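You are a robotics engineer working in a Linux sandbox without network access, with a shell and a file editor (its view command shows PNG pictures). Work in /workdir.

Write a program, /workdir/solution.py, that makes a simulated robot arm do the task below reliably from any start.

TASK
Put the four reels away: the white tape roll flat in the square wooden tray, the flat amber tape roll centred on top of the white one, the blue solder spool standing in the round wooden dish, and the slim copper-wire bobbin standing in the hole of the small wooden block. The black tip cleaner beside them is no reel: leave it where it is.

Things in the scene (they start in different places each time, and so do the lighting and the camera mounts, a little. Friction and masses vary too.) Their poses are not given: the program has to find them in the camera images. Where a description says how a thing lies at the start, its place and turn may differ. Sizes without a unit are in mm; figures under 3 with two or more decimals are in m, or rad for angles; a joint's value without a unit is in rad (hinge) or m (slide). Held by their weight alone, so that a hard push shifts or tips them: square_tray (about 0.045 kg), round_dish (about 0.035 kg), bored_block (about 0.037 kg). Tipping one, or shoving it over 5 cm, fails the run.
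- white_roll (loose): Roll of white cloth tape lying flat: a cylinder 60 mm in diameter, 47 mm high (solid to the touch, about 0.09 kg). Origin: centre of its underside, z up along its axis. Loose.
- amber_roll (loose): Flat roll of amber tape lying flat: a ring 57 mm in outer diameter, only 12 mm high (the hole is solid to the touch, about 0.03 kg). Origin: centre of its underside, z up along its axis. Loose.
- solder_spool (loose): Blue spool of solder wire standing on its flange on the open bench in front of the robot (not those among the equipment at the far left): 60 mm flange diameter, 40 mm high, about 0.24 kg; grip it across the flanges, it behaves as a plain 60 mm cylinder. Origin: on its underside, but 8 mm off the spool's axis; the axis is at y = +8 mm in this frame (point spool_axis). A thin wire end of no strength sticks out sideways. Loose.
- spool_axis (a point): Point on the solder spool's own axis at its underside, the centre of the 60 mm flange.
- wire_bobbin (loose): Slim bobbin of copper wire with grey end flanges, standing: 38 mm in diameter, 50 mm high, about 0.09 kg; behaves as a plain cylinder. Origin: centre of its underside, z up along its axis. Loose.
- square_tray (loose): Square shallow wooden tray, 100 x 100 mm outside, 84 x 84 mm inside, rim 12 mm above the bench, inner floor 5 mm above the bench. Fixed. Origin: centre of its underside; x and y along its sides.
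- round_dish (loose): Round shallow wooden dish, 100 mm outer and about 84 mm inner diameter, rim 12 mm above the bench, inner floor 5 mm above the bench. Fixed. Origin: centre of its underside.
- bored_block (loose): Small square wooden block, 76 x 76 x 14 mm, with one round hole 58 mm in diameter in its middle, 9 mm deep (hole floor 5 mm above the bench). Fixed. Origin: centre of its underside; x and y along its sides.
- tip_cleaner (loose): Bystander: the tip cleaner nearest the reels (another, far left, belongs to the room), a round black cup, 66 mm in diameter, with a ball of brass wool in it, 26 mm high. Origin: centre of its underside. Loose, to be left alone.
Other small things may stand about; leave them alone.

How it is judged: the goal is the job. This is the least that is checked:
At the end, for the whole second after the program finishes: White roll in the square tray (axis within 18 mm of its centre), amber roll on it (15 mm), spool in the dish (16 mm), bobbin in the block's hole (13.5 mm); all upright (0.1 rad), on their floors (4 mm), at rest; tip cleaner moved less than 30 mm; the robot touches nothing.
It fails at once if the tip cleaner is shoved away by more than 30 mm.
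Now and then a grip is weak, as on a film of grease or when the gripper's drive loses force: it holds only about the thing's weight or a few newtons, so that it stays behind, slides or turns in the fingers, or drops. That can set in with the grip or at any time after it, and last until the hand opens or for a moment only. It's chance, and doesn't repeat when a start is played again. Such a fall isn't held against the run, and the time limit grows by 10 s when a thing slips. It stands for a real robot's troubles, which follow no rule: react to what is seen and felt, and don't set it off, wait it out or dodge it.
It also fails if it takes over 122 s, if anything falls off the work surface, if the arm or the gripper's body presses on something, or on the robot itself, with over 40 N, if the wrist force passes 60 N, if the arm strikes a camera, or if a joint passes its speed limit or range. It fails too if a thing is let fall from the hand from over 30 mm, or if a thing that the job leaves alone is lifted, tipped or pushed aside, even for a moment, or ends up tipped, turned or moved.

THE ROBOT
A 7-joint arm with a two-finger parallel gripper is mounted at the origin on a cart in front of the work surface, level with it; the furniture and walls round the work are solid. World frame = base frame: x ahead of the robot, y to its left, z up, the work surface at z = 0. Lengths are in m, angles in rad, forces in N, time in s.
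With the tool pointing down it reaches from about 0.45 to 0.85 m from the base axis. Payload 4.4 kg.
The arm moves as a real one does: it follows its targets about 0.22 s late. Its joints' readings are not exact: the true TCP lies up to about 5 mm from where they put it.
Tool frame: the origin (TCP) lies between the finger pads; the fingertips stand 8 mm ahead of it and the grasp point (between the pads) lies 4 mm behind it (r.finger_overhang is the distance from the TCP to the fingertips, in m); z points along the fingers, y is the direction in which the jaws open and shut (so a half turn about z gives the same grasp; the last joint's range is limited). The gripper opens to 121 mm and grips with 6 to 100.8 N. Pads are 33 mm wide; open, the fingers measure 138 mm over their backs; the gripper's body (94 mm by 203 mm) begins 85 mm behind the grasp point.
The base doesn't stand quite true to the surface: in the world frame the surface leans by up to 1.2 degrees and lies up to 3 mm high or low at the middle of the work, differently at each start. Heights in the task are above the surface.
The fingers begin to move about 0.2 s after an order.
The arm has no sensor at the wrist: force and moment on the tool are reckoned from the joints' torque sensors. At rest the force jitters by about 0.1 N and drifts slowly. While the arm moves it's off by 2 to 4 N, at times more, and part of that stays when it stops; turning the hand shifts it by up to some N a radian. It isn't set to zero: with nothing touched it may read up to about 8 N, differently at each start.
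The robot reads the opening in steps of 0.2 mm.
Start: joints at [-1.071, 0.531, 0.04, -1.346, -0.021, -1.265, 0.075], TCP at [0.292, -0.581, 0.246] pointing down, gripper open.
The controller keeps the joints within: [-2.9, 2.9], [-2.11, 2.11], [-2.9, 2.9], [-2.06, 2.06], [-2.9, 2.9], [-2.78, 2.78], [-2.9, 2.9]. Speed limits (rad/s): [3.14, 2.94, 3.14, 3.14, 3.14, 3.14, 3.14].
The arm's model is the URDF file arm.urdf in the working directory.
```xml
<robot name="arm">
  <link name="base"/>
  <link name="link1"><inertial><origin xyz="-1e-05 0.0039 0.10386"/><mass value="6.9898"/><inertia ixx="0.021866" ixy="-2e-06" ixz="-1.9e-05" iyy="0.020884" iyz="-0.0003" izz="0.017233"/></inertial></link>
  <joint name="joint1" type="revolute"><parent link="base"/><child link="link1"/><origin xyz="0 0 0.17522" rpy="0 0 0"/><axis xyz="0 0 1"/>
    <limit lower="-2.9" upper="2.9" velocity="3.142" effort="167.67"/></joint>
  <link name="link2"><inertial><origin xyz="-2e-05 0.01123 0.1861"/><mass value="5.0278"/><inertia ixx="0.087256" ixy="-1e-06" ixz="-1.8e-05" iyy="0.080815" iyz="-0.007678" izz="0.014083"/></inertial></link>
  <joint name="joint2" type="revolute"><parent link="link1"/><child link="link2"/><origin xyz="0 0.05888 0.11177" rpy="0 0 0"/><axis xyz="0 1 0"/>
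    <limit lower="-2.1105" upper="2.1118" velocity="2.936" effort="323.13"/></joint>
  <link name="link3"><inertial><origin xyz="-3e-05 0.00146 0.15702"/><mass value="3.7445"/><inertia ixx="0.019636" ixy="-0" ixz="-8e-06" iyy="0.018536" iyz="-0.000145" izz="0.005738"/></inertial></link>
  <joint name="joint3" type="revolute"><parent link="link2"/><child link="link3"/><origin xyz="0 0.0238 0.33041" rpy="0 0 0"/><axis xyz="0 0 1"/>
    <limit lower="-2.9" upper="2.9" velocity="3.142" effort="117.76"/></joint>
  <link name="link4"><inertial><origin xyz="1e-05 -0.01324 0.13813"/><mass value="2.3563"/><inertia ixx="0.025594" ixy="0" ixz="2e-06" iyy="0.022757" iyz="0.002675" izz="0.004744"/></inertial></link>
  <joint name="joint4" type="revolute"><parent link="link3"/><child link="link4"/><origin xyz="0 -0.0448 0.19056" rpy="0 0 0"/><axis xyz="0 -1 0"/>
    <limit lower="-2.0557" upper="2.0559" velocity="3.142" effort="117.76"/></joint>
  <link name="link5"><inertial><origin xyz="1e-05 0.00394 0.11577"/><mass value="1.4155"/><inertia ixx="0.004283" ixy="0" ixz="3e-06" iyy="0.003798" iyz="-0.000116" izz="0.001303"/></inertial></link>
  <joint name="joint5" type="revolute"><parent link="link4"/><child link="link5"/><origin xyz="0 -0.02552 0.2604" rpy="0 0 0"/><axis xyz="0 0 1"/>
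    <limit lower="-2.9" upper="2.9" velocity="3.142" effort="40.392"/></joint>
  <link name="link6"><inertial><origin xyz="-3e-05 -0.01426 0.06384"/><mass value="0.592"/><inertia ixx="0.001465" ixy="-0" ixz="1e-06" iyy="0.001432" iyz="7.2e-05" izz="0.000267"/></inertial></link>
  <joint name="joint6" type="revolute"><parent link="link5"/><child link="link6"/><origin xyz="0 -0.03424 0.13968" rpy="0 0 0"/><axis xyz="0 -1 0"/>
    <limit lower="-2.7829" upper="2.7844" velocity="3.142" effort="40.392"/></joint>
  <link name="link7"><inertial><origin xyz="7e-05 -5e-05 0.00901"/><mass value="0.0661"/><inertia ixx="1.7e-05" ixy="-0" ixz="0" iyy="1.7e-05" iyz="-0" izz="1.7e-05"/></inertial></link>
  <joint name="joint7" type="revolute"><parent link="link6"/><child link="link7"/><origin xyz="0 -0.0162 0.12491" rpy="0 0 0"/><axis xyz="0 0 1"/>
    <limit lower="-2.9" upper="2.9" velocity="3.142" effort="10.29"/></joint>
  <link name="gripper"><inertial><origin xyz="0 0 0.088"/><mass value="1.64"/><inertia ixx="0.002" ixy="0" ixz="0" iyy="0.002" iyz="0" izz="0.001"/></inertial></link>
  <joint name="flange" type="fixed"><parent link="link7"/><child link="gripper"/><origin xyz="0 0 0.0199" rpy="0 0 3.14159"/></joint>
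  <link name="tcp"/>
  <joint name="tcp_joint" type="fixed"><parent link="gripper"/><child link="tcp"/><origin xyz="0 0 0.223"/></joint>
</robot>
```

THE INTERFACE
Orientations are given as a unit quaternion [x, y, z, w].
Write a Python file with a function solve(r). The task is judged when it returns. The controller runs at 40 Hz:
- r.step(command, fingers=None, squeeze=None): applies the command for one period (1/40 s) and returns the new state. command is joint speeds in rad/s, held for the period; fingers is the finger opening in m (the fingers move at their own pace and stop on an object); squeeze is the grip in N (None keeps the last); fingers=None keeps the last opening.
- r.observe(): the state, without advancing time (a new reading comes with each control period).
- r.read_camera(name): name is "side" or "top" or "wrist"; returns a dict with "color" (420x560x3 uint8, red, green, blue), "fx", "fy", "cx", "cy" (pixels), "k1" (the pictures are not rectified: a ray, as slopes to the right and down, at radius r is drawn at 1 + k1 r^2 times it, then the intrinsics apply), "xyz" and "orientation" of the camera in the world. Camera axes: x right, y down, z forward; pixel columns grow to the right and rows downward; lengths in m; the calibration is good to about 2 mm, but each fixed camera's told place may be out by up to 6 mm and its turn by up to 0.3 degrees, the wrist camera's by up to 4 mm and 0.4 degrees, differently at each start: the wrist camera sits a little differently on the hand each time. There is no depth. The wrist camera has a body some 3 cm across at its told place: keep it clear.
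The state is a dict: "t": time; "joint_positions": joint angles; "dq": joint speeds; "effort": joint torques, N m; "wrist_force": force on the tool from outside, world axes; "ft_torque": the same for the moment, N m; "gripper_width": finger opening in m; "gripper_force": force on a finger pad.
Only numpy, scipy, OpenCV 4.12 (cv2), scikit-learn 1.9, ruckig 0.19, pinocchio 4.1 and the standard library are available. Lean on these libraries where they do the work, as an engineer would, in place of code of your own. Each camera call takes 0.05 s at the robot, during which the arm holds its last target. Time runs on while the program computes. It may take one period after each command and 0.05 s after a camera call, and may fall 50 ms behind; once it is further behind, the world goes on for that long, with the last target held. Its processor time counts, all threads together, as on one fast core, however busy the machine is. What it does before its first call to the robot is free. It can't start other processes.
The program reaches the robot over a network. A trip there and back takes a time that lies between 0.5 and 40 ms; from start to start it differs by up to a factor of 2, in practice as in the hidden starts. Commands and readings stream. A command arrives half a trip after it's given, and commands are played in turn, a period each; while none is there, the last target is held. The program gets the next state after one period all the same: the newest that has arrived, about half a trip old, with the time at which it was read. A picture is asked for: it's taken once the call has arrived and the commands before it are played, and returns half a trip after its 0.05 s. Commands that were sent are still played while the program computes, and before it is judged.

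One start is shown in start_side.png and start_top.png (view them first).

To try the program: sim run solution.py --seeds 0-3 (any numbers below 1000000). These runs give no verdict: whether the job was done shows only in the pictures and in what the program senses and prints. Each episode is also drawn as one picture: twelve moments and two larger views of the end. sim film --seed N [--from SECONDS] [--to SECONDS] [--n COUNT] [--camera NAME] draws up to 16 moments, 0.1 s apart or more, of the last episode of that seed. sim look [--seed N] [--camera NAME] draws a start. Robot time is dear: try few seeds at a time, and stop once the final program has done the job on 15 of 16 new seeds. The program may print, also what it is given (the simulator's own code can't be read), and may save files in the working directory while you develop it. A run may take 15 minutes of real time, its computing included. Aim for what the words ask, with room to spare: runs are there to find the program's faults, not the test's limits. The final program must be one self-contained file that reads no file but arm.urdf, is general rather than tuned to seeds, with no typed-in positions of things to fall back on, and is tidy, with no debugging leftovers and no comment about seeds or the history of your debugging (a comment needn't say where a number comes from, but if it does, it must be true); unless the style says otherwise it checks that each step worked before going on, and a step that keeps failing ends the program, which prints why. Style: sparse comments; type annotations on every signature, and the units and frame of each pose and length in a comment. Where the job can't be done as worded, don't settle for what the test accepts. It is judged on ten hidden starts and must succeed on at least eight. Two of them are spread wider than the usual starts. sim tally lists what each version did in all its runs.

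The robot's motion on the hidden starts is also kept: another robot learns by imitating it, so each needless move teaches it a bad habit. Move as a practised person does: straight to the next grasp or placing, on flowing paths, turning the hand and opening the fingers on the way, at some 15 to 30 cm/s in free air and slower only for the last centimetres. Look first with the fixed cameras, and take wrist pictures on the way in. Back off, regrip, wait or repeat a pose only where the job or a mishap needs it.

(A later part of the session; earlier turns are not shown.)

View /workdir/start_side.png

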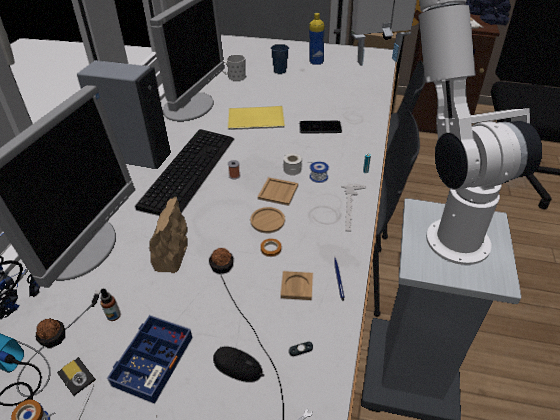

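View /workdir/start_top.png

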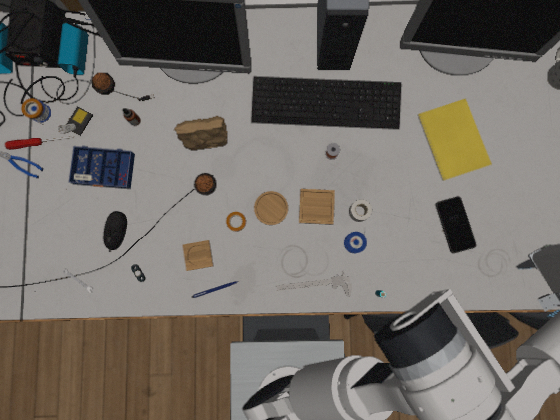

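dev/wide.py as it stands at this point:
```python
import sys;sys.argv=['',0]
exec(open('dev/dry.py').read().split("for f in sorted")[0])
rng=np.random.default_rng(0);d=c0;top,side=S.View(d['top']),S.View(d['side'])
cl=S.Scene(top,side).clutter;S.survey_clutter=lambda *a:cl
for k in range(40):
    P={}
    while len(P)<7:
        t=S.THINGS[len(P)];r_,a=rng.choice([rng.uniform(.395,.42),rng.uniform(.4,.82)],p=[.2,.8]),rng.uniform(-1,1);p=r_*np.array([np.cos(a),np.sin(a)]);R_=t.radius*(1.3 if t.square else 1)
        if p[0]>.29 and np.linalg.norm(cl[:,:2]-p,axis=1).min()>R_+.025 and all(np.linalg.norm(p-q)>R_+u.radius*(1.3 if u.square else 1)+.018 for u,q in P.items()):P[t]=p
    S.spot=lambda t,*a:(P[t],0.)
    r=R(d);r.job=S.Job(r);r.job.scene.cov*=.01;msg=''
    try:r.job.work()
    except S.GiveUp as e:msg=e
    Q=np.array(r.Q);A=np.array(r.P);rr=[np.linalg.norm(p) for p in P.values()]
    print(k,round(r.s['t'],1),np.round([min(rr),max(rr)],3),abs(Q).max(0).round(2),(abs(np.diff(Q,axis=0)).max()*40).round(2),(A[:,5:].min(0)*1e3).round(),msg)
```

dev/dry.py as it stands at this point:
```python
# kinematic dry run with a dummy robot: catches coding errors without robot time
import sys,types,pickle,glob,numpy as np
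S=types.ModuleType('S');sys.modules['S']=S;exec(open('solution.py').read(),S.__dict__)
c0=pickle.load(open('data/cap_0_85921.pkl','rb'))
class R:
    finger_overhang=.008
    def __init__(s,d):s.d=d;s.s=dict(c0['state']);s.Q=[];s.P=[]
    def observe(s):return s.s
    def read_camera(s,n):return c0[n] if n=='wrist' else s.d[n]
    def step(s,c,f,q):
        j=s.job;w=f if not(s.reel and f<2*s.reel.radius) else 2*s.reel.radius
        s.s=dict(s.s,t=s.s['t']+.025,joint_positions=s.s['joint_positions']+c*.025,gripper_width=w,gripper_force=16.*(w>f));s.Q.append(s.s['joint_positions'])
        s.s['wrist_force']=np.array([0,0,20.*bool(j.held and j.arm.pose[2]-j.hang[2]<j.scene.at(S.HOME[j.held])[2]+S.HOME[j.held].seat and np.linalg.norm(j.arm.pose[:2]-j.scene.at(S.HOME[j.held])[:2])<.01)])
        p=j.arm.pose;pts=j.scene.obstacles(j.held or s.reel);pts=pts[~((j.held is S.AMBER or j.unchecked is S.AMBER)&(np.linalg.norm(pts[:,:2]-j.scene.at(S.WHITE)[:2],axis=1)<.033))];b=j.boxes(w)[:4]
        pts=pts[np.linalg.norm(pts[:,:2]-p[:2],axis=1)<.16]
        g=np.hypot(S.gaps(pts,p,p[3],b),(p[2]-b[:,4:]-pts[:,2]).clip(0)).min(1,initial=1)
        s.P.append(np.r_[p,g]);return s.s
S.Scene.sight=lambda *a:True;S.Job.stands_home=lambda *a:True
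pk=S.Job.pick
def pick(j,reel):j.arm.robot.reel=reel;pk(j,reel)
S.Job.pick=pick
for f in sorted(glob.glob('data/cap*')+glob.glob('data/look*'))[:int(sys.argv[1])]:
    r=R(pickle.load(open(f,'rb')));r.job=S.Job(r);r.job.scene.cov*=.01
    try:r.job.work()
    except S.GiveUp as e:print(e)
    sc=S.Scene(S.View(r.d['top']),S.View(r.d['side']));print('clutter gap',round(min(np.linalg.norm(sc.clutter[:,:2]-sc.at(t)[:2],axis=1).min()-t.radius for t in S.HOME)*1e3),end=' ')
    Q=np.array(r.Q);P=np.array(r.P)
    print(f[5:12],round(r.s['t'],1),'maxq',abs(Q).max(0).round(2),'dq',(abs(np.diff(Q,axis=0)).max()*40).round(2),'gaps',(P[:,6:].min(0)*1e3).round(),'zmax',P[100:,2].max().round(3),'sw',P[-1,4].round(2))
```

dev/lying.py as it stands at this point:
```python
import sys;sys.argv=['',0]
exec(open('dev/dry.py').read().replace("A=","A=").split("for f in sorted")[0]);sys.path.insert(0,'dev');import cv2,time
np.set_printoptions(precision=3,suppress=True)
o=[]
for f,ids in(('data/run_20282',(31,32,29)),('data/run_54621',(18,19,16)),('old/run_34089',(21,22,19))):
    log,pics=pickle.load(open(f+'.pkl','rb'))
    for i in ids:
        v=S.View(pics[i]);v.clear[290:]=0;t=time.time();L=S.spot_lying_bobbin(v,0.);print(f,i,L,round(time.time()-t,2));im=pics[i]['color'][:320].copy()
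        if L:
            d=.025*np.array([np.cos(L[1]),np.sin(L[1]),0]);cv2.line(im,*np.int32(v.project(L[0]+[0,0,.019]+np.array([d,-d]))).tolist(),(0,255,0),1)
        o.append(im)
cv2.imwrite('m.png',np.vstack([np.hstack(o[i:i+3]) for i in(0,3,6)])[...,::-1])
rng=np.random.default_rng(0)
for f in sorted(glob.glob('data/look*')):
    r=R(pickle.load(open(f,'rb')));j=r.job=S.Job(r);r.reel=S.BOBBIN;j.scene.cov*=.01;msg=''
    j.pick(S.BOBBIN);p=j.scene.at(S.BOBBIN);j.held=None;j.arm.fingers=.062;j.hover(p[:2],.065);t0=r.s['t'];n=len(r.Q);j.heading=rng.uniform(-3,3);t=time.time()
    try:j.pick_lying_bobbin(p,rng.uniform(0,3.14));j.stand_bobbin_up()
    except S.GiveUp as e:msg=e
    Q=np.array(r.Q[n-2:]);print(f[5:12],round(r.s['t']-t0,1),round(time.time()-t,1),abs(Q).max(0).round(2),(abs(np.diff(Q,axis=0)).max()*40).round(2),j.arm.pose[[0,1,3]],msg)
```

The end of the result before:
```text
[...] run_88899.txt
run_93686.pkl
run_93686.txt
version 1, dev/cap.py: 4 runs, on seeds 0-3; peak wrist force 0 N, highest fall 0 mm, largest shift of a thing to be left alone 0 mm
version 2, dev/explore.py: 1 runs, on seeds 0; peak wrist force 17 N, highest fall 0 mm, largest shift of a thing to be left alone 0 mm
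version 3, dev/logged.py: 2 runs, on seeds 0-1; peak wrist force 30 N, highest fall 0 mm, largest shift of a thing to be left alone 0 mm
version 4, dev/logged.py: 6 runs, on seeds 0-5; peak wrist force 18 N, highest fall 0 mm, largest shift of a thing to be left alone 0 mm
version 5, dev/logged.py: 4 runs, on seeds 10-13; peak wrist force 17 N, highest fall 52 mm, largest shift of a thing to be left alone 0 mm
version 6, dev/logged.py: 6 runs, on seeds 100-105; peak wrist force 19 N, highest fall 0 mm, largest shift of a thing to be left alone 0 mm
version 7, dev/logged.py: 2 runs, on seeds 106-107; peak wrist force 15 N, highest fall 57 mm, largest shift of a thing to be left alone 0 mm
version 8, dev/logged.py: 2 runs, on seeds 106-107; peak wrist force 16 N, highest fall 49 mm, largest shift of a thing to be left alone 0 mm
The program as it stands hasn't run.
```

```bash
cd /workdir && export OPENBLAS_NUM_THREADS=1 && cat > dev/ends.py <<'E'
import sys;sys.argv=['',0]
exec(open('dev/dry.py').read().split("for f in sorted")[0]);sys.path.insert(0,'dev');import cv2,time
np.set_printoptions(precision=3,suppress=True)
o=[]
for f,ids in(('data/run_20282',(19,)),('data/run_54621',(13,)),('old/run_20282',(31,32)),('old/run_54621',(18,19)),('old/run_34089',(21,22))):
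    log,pics=pickle.load(open(f+'.pkl','rb'))
    for i in ids:
        v=S.View(pics[i]);v.clear[290:]=0;L=S.spot_lying_bobbin(v,0.)
        if not L: print(f,i,None);continue
        ax=np.array([np.cos(L[1]),np.sin(L[1]),0]);mid=L[0]+[0,0,.019];ray=v.pose[:3,3]-mid
        print(f,i,L,'cam along',ray@ax,'up',ray[2])
        c=np.int32(v.project(mid));im=np.pad(pics[i]['color'],((80,80),(80,80),(0,0)))
        o.append(cv2.resize(im[c[1]:c[1]+160,c[0]:c[0]+160],None,fx=2.5,fy=2.5,interpolation=cv2.INTER_CUBIC))
while len(o)%4:o.append(0*o[0])
cv2.imwrite('m.png',np.vstack([np.hstack(o[i:i+4]) for i in range(0,len(o),4)])[...,::-1])
E
python3 dev/ends.py; sed -n 770,822p solution.py
```

View /workdir/m.png

```text
data/run_20282 19 (array([ 0.425,  0.159, -0.   ]), np.float64(1.964224813514638)) cam along 0.0035000924260372933 up 0.27333273172224737
data/run_54621 13 None
old/run_20282 31 (array([ 0.415,  0.134, -0.001]), np.float64(1.8793922493809228)) cam along -0.0019605625880060426 up 0.27386415219954724
old/run_20282 32 (array([ 0.415,  0.134, -0.   ]), np.float64(1.8763714765319457)) cam along -0.00021182157750221942 up 0.3865271728562414
old/run_54621 18 None
old/run_54621 19 (array([ 0.461,  0.168, -0.006]), np.float64(1.7650163102067318)) cam along -0.07553853394887829 up 0.391586756654377
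old/run_34089 21 (array([ 0.467, -0.014,  0.004]), np.float64(2.6662994943047407)) cam along -0.07910663621936938 up 0.2839068490167276
old/run_34089 22 (array([ 0.441, -0.062,  0.   ]), np.float64(2.66166016817153)) cam along -0.07838727340180354 up 0.405842503739252
        floor = np.maximum(floor, max(end[2], start[2] + 0.015 if self.held else 0.0)) + HEADROOM
        cruise = floor.max() + HEADROOM
        sweep = np.array([1, 1, 0, 0.05, 0, 0])  # m at the fingertips per m or rad of hand pose
        left, to_go = (np.linalg.norm((path - pose) * sweep, axis=1) > 0.004 for pose in (start, end))

        def head_start(height: float, floors: Array, moved: Array) -> int:
            """Ticks by which a climb from height (m) must lead the crossing to stay over the floors."""
            climb = height + np.cumsum(rise(max(cruise - height, 0))[:, 2])
            return int(np.max(np.searchsorted(climb, floors) - np.arange(len(floors)), where=moved, initial=0))

        lead = head_start(start[2], floor, left) if cruise > start[2] else 0
        lift = rise(cruise - start[2], TICK * len(across) * (cruise < start[2]))
        self.arm.push(lift)
        self.arm.push(across, lead)
        descent = len(rise(cruise - end[2]))
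        arrival = lead + len(across) + head_start(end[2], floor[::-1], to_go[::-1]) - descent
        return lead, max(arrival, len(lift) - 4 if cruise > start[2] else 0, lead + len(across) - 18)

    def travel(self, target: Thing, aim: Callable[[], Array], end: Array, width: float) -> None:
        """Go up, over and down to a hand pose, steering to aim() (TCP in m, world) as target is seen."""

        def steer(axes: tuple[int, int, int], least: float) -> float:
            """Blend in a correction along some world axes over least s; returns its length (m)."""
            change = (aim() - self.arm.goal()[:3]) * axes
            self.arm.push(stroke(np.r_[change, 0, self.swivel() - self.arm.goal()[4], 0], least=least))
            return float(np.linalg.norm(change))

        lead, arrival = self.set_off(end, width)
        early = min(12, max(0, arrival - lead - 8))
        self.run(lead + early)
        self.look(target)
        if not self.held:
            self.arm.fingers = width
        steer((1, 1, 0), 0.5)
        self.run(arrival - lead - early - 6)
        seen = self.look(target)
        for extra in (-4, 10):
            if not seen and self.scene.spread(target).max() > 0.003:
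                self.run(len(self.arm.steps) + extra)
                seen = self.look(target)
        if not seen and self.scene.spread(target).max() > 0.003:
            if self.held:
                raise GiveUp(f"the wrist camera does not show the {target.name}")
            raise Mishap(target, "not where it was")
        if steer((1, 1, 0), 0.3) > 0.008:
            self.run(6)
        descent = rise(aim()[2] - self.arm.goal()[2])
        self.arm.push(descent)
        self.run(len(descent) // 2 - 4)
        if not (self.look(target) or seen or self.held):
            raise Mishap(target, "not seen between the fingers")
        steer((1, 1, 1), 0.25)
```

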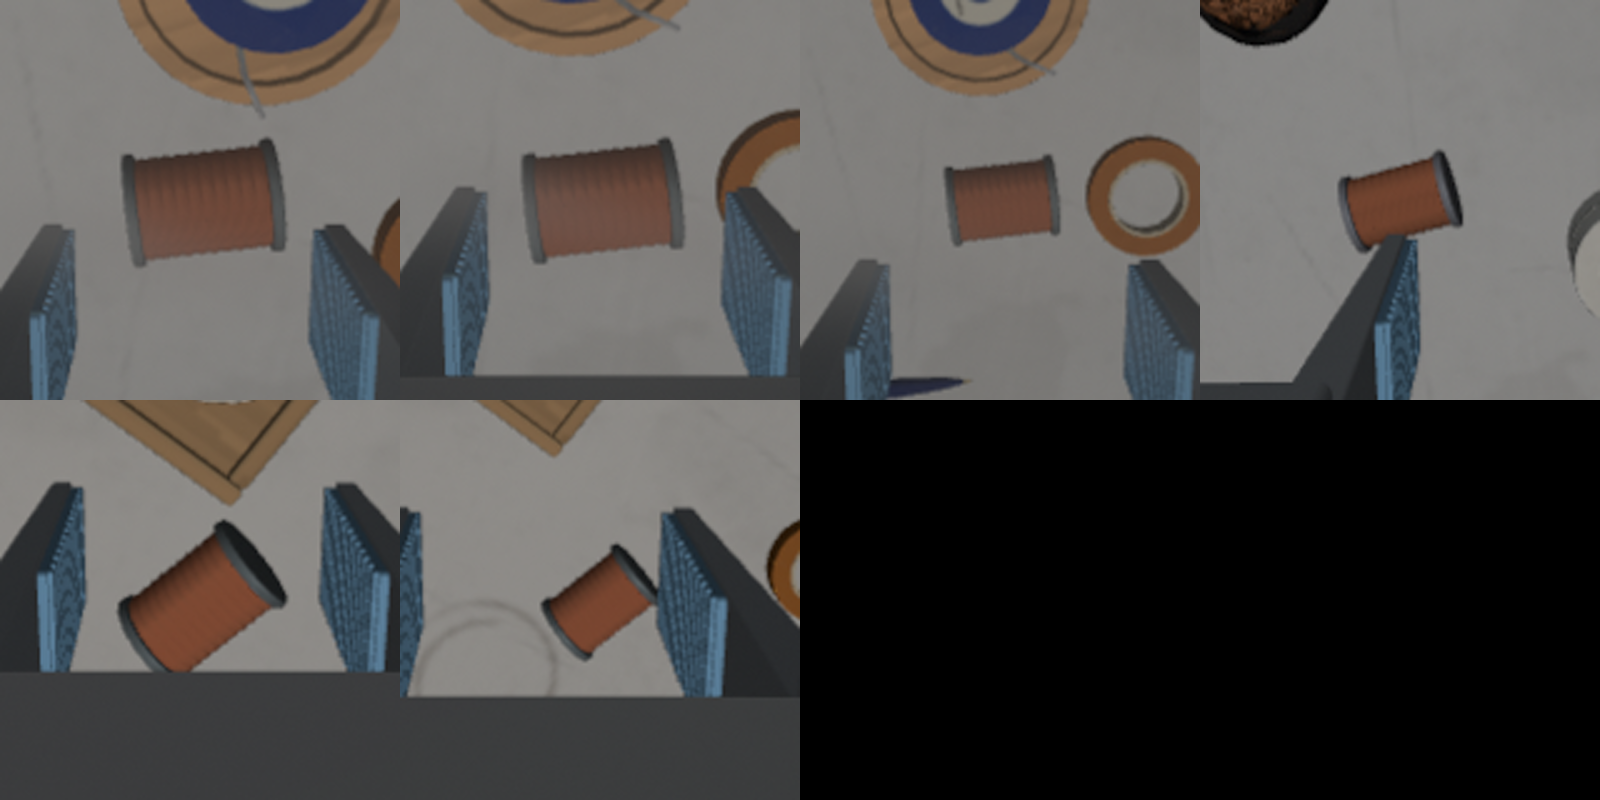

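```bash
cd /workdir && export OPENBLAS_NUM_THREADS=1 && cat > dev/ends2.py <<'E'
import sys;sys.argv=['',0]
exec(open('dev/dry.py').read().split("for f in sorted")[0]);sys.path.insert(0,'dev');import cv2,time
np.set_printoptions(precision=1,suppress=True,linewidth=200)
o=[]
for f,ids in(('data/run_54621',(13,14)),('old/run_54621',(19,)),('old/run_34089',(21,22))):
    log,pics=pickle.load(open(f+'.pkl','rb'))
    for i in ids:
        v=S.View(pics[i]);v.clear[290:]=0;L=S.spot_lying_bobbin(v,0.)
        if not L: print(f,i,None);continue
        ax=np.array([np.cos(L[1]),np.sin(L[1]),0]);mid=L[0]+[0,0,.019];ray=v.pose[:3,3]-mid
        ax*=np.sign(ray@ax);print(f,i,L,ray@ax,ray[2])
        c=np.int32(v.project(mid+.025*ax));im=np.pad(pics[i]['color'],((80,80),(80,80),(0,0)))
        o.append(cv2.resize((im[c[1]+55:c[1]+105,c[0]+55:c[0]+105].astype(int)*4).clip(0,255).astype('u1'),None,fx=8,fy=8,interpolation=cv2.INTER_NEAREST))
        side=np.cross([0,0,1],ax);print(S.sample(v.image,v.project(mid+.025*ax+np.linspace(-.016,.016,17)[:,None]*side)[None])[0].mean(1))
while len(o)%4:o.append(0*o[0])
cv2.imwrite('m.png',np.vstack([np.hstack(o[i:i+4]) for i in range(0,len(o),4)])[...,::-1])
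E
python3 dev/ends2.py; cat data/run_54621.txt | tail -20;  cat data/run_20282.txt | tail -12
```

View /workdir/m.png

```text
data/run_54621 13 None
data/run_54621 14 None
old/run_54621 19 (array([ 0.5,  0.2, -0. ]), np.float64(1.7650163102067318)) 0.07553853394887829 0.391586756654377
[35.3 29.3 31.  26.7 26.7 26.7 25.7 26.7 26.3 26.7 26.7 27.  26.  27.  28.3 25.7 31.3]
old/run_34089 21 (array([ 0.5, -0. ,  0. ]), np.float64(2.6662994943047407)) 0.07910663621936938 0.2839068490167276
[35.3 26.3 26.  26.7 26.  26.3 26.3 25.7 25.7 26.  25.7 26.7 25.3 26.  26.7 25.7 26.3]
old/run_34089 22 (array([ 0.4, -0.1,  0. ]), np.float64(2.66166016817153)) 0.07838727340180354 0.405842503739252
[67.  38.3 30.7 32.7 26.  26.  25.7 25.7 25.  26.3 26.7 26.  26.7 27.  26.  27.3 27.3]
8.33 p10   sight white roll True [-1.7 -2.7 -0.3  0. ] 0.88 [ 4.307e+02  6.170e+01 -2.000e-01] [1.9 1.9 1.7]
8.72 p11   sight wire bobbin True [ 0.8 -0.8  1.1  0. ] 0.98 [433.5 286.1  -0.8] [1.2 1.1 1.9]
8.72 p11   sight white roll True [1.2 2.4 3.4 0. ] 0.97 [4.31e+02 6.20e+01 4.00e-01] [1.6 1.7 1.3]
9.12 p11 feel_down None [433.2 286.3  33.4]
9.43 p11 feel_down None [434.1 286.5  25.6]
9.57 p11 pick wire bobbin [-0.7  0.  25.9] 0.03776 14.0
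9.57 p11 choose_hand wire bobbin [ 579.2 -286.1   34.7 -319.5 -612.1    0. ] 0.062
10.14 p12 check_held [ -1.6  -0.2   1.1 -31.8] 0.98 [-0.1 -0.2 25.7] -0.0
10.47 p12 DROP wire bobbin [463.4 166.6  97.4]
11.91 p13 stands_home wire bobbin False nofit
11.91 p13 find_upright wire bobbin False nofit [4.82e+02 9.63e+01 1.00e-01]
14.32 p13 feel_down None [475.2 149.6  23.7]
14.62 p13 feel_down None [476.2 149.8  15.9]
14.80 p13 pick_lying_bobbin [4.754e+02 1.553e+02 2.000e-01] 1.6125239493373527 [-5.4  0.  15. ] 0.03776
14.94 p13 room_to_lean [ 4.044e+02 -2.767e+02  1.800e+00 -2.800e+03 -6.121e+02  0.000e+00]
20.97 p13 feel_down None [ 404.9 -276.8   38.8]
24.48 p14 stands_home wire bobbin False nofit
24.48 p14 find_upright wire bobbin False [ 1.2  2.5 -2.5  0. ] 0.26 [ 404.4 -276.7    1.8]
25.78 p15 stands_home wire bobbin False nofit
25.84 p15 find_upright wire bobbin False [-6.1 -0.4 -1.3  0. ] 0.21 [ 404.4 -276.7    1.8]38.27 p29 feel_down None [428.9  67.9  21.7]
38.57 p29 feel_down None [429.9  67.8  12.3]
38.74 p29 pick amber roll [-0.9  0.  12. ] 0.05568000000000001 14.1
38.74 p29 choose_hand amber roll [ 454.4 -362.3   61.5 -505.3 -626.8    0. ] 0.081
39.48 p30 check_held [ 0.6 -0.1 -0.2  3.7] 1.0 [-0.5 -0.1 12. ] 0.0
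40.85 p31 check_held [ 0.1  0.  -0.2  3.5] 1.0 [-0.4 -0.1 12. ] 0.0
40.85 p31   sight white roll True [-0.8  1.  -1.   0. ] 0.98 [ 4.534e+02 -3.622e+02 -3.000e-01] [0.7 0.7 1.2]
41.17 p32 check_held [ 0.1  0.  -0.1  2.4] 1.0 [-0.4 -0.1 12. ] 0.0
41.17 p32   sight white roll True [-0.1  0.6 -0.2 -0. ] 0.98 [ 4.534e+02 -3.621e+02 -3.000e-01] [0.6 0.6 1.1]
42.27 p32 feel_down None [ 454.3 -362.6   58.6]
42.54 p32 place amber roll underside-seat [ 0.6 -0.4 -0.1]
43.38 p33 stands_home amber roll True [ 0.8 -0.2  0.6 -0. ] 0.86
```

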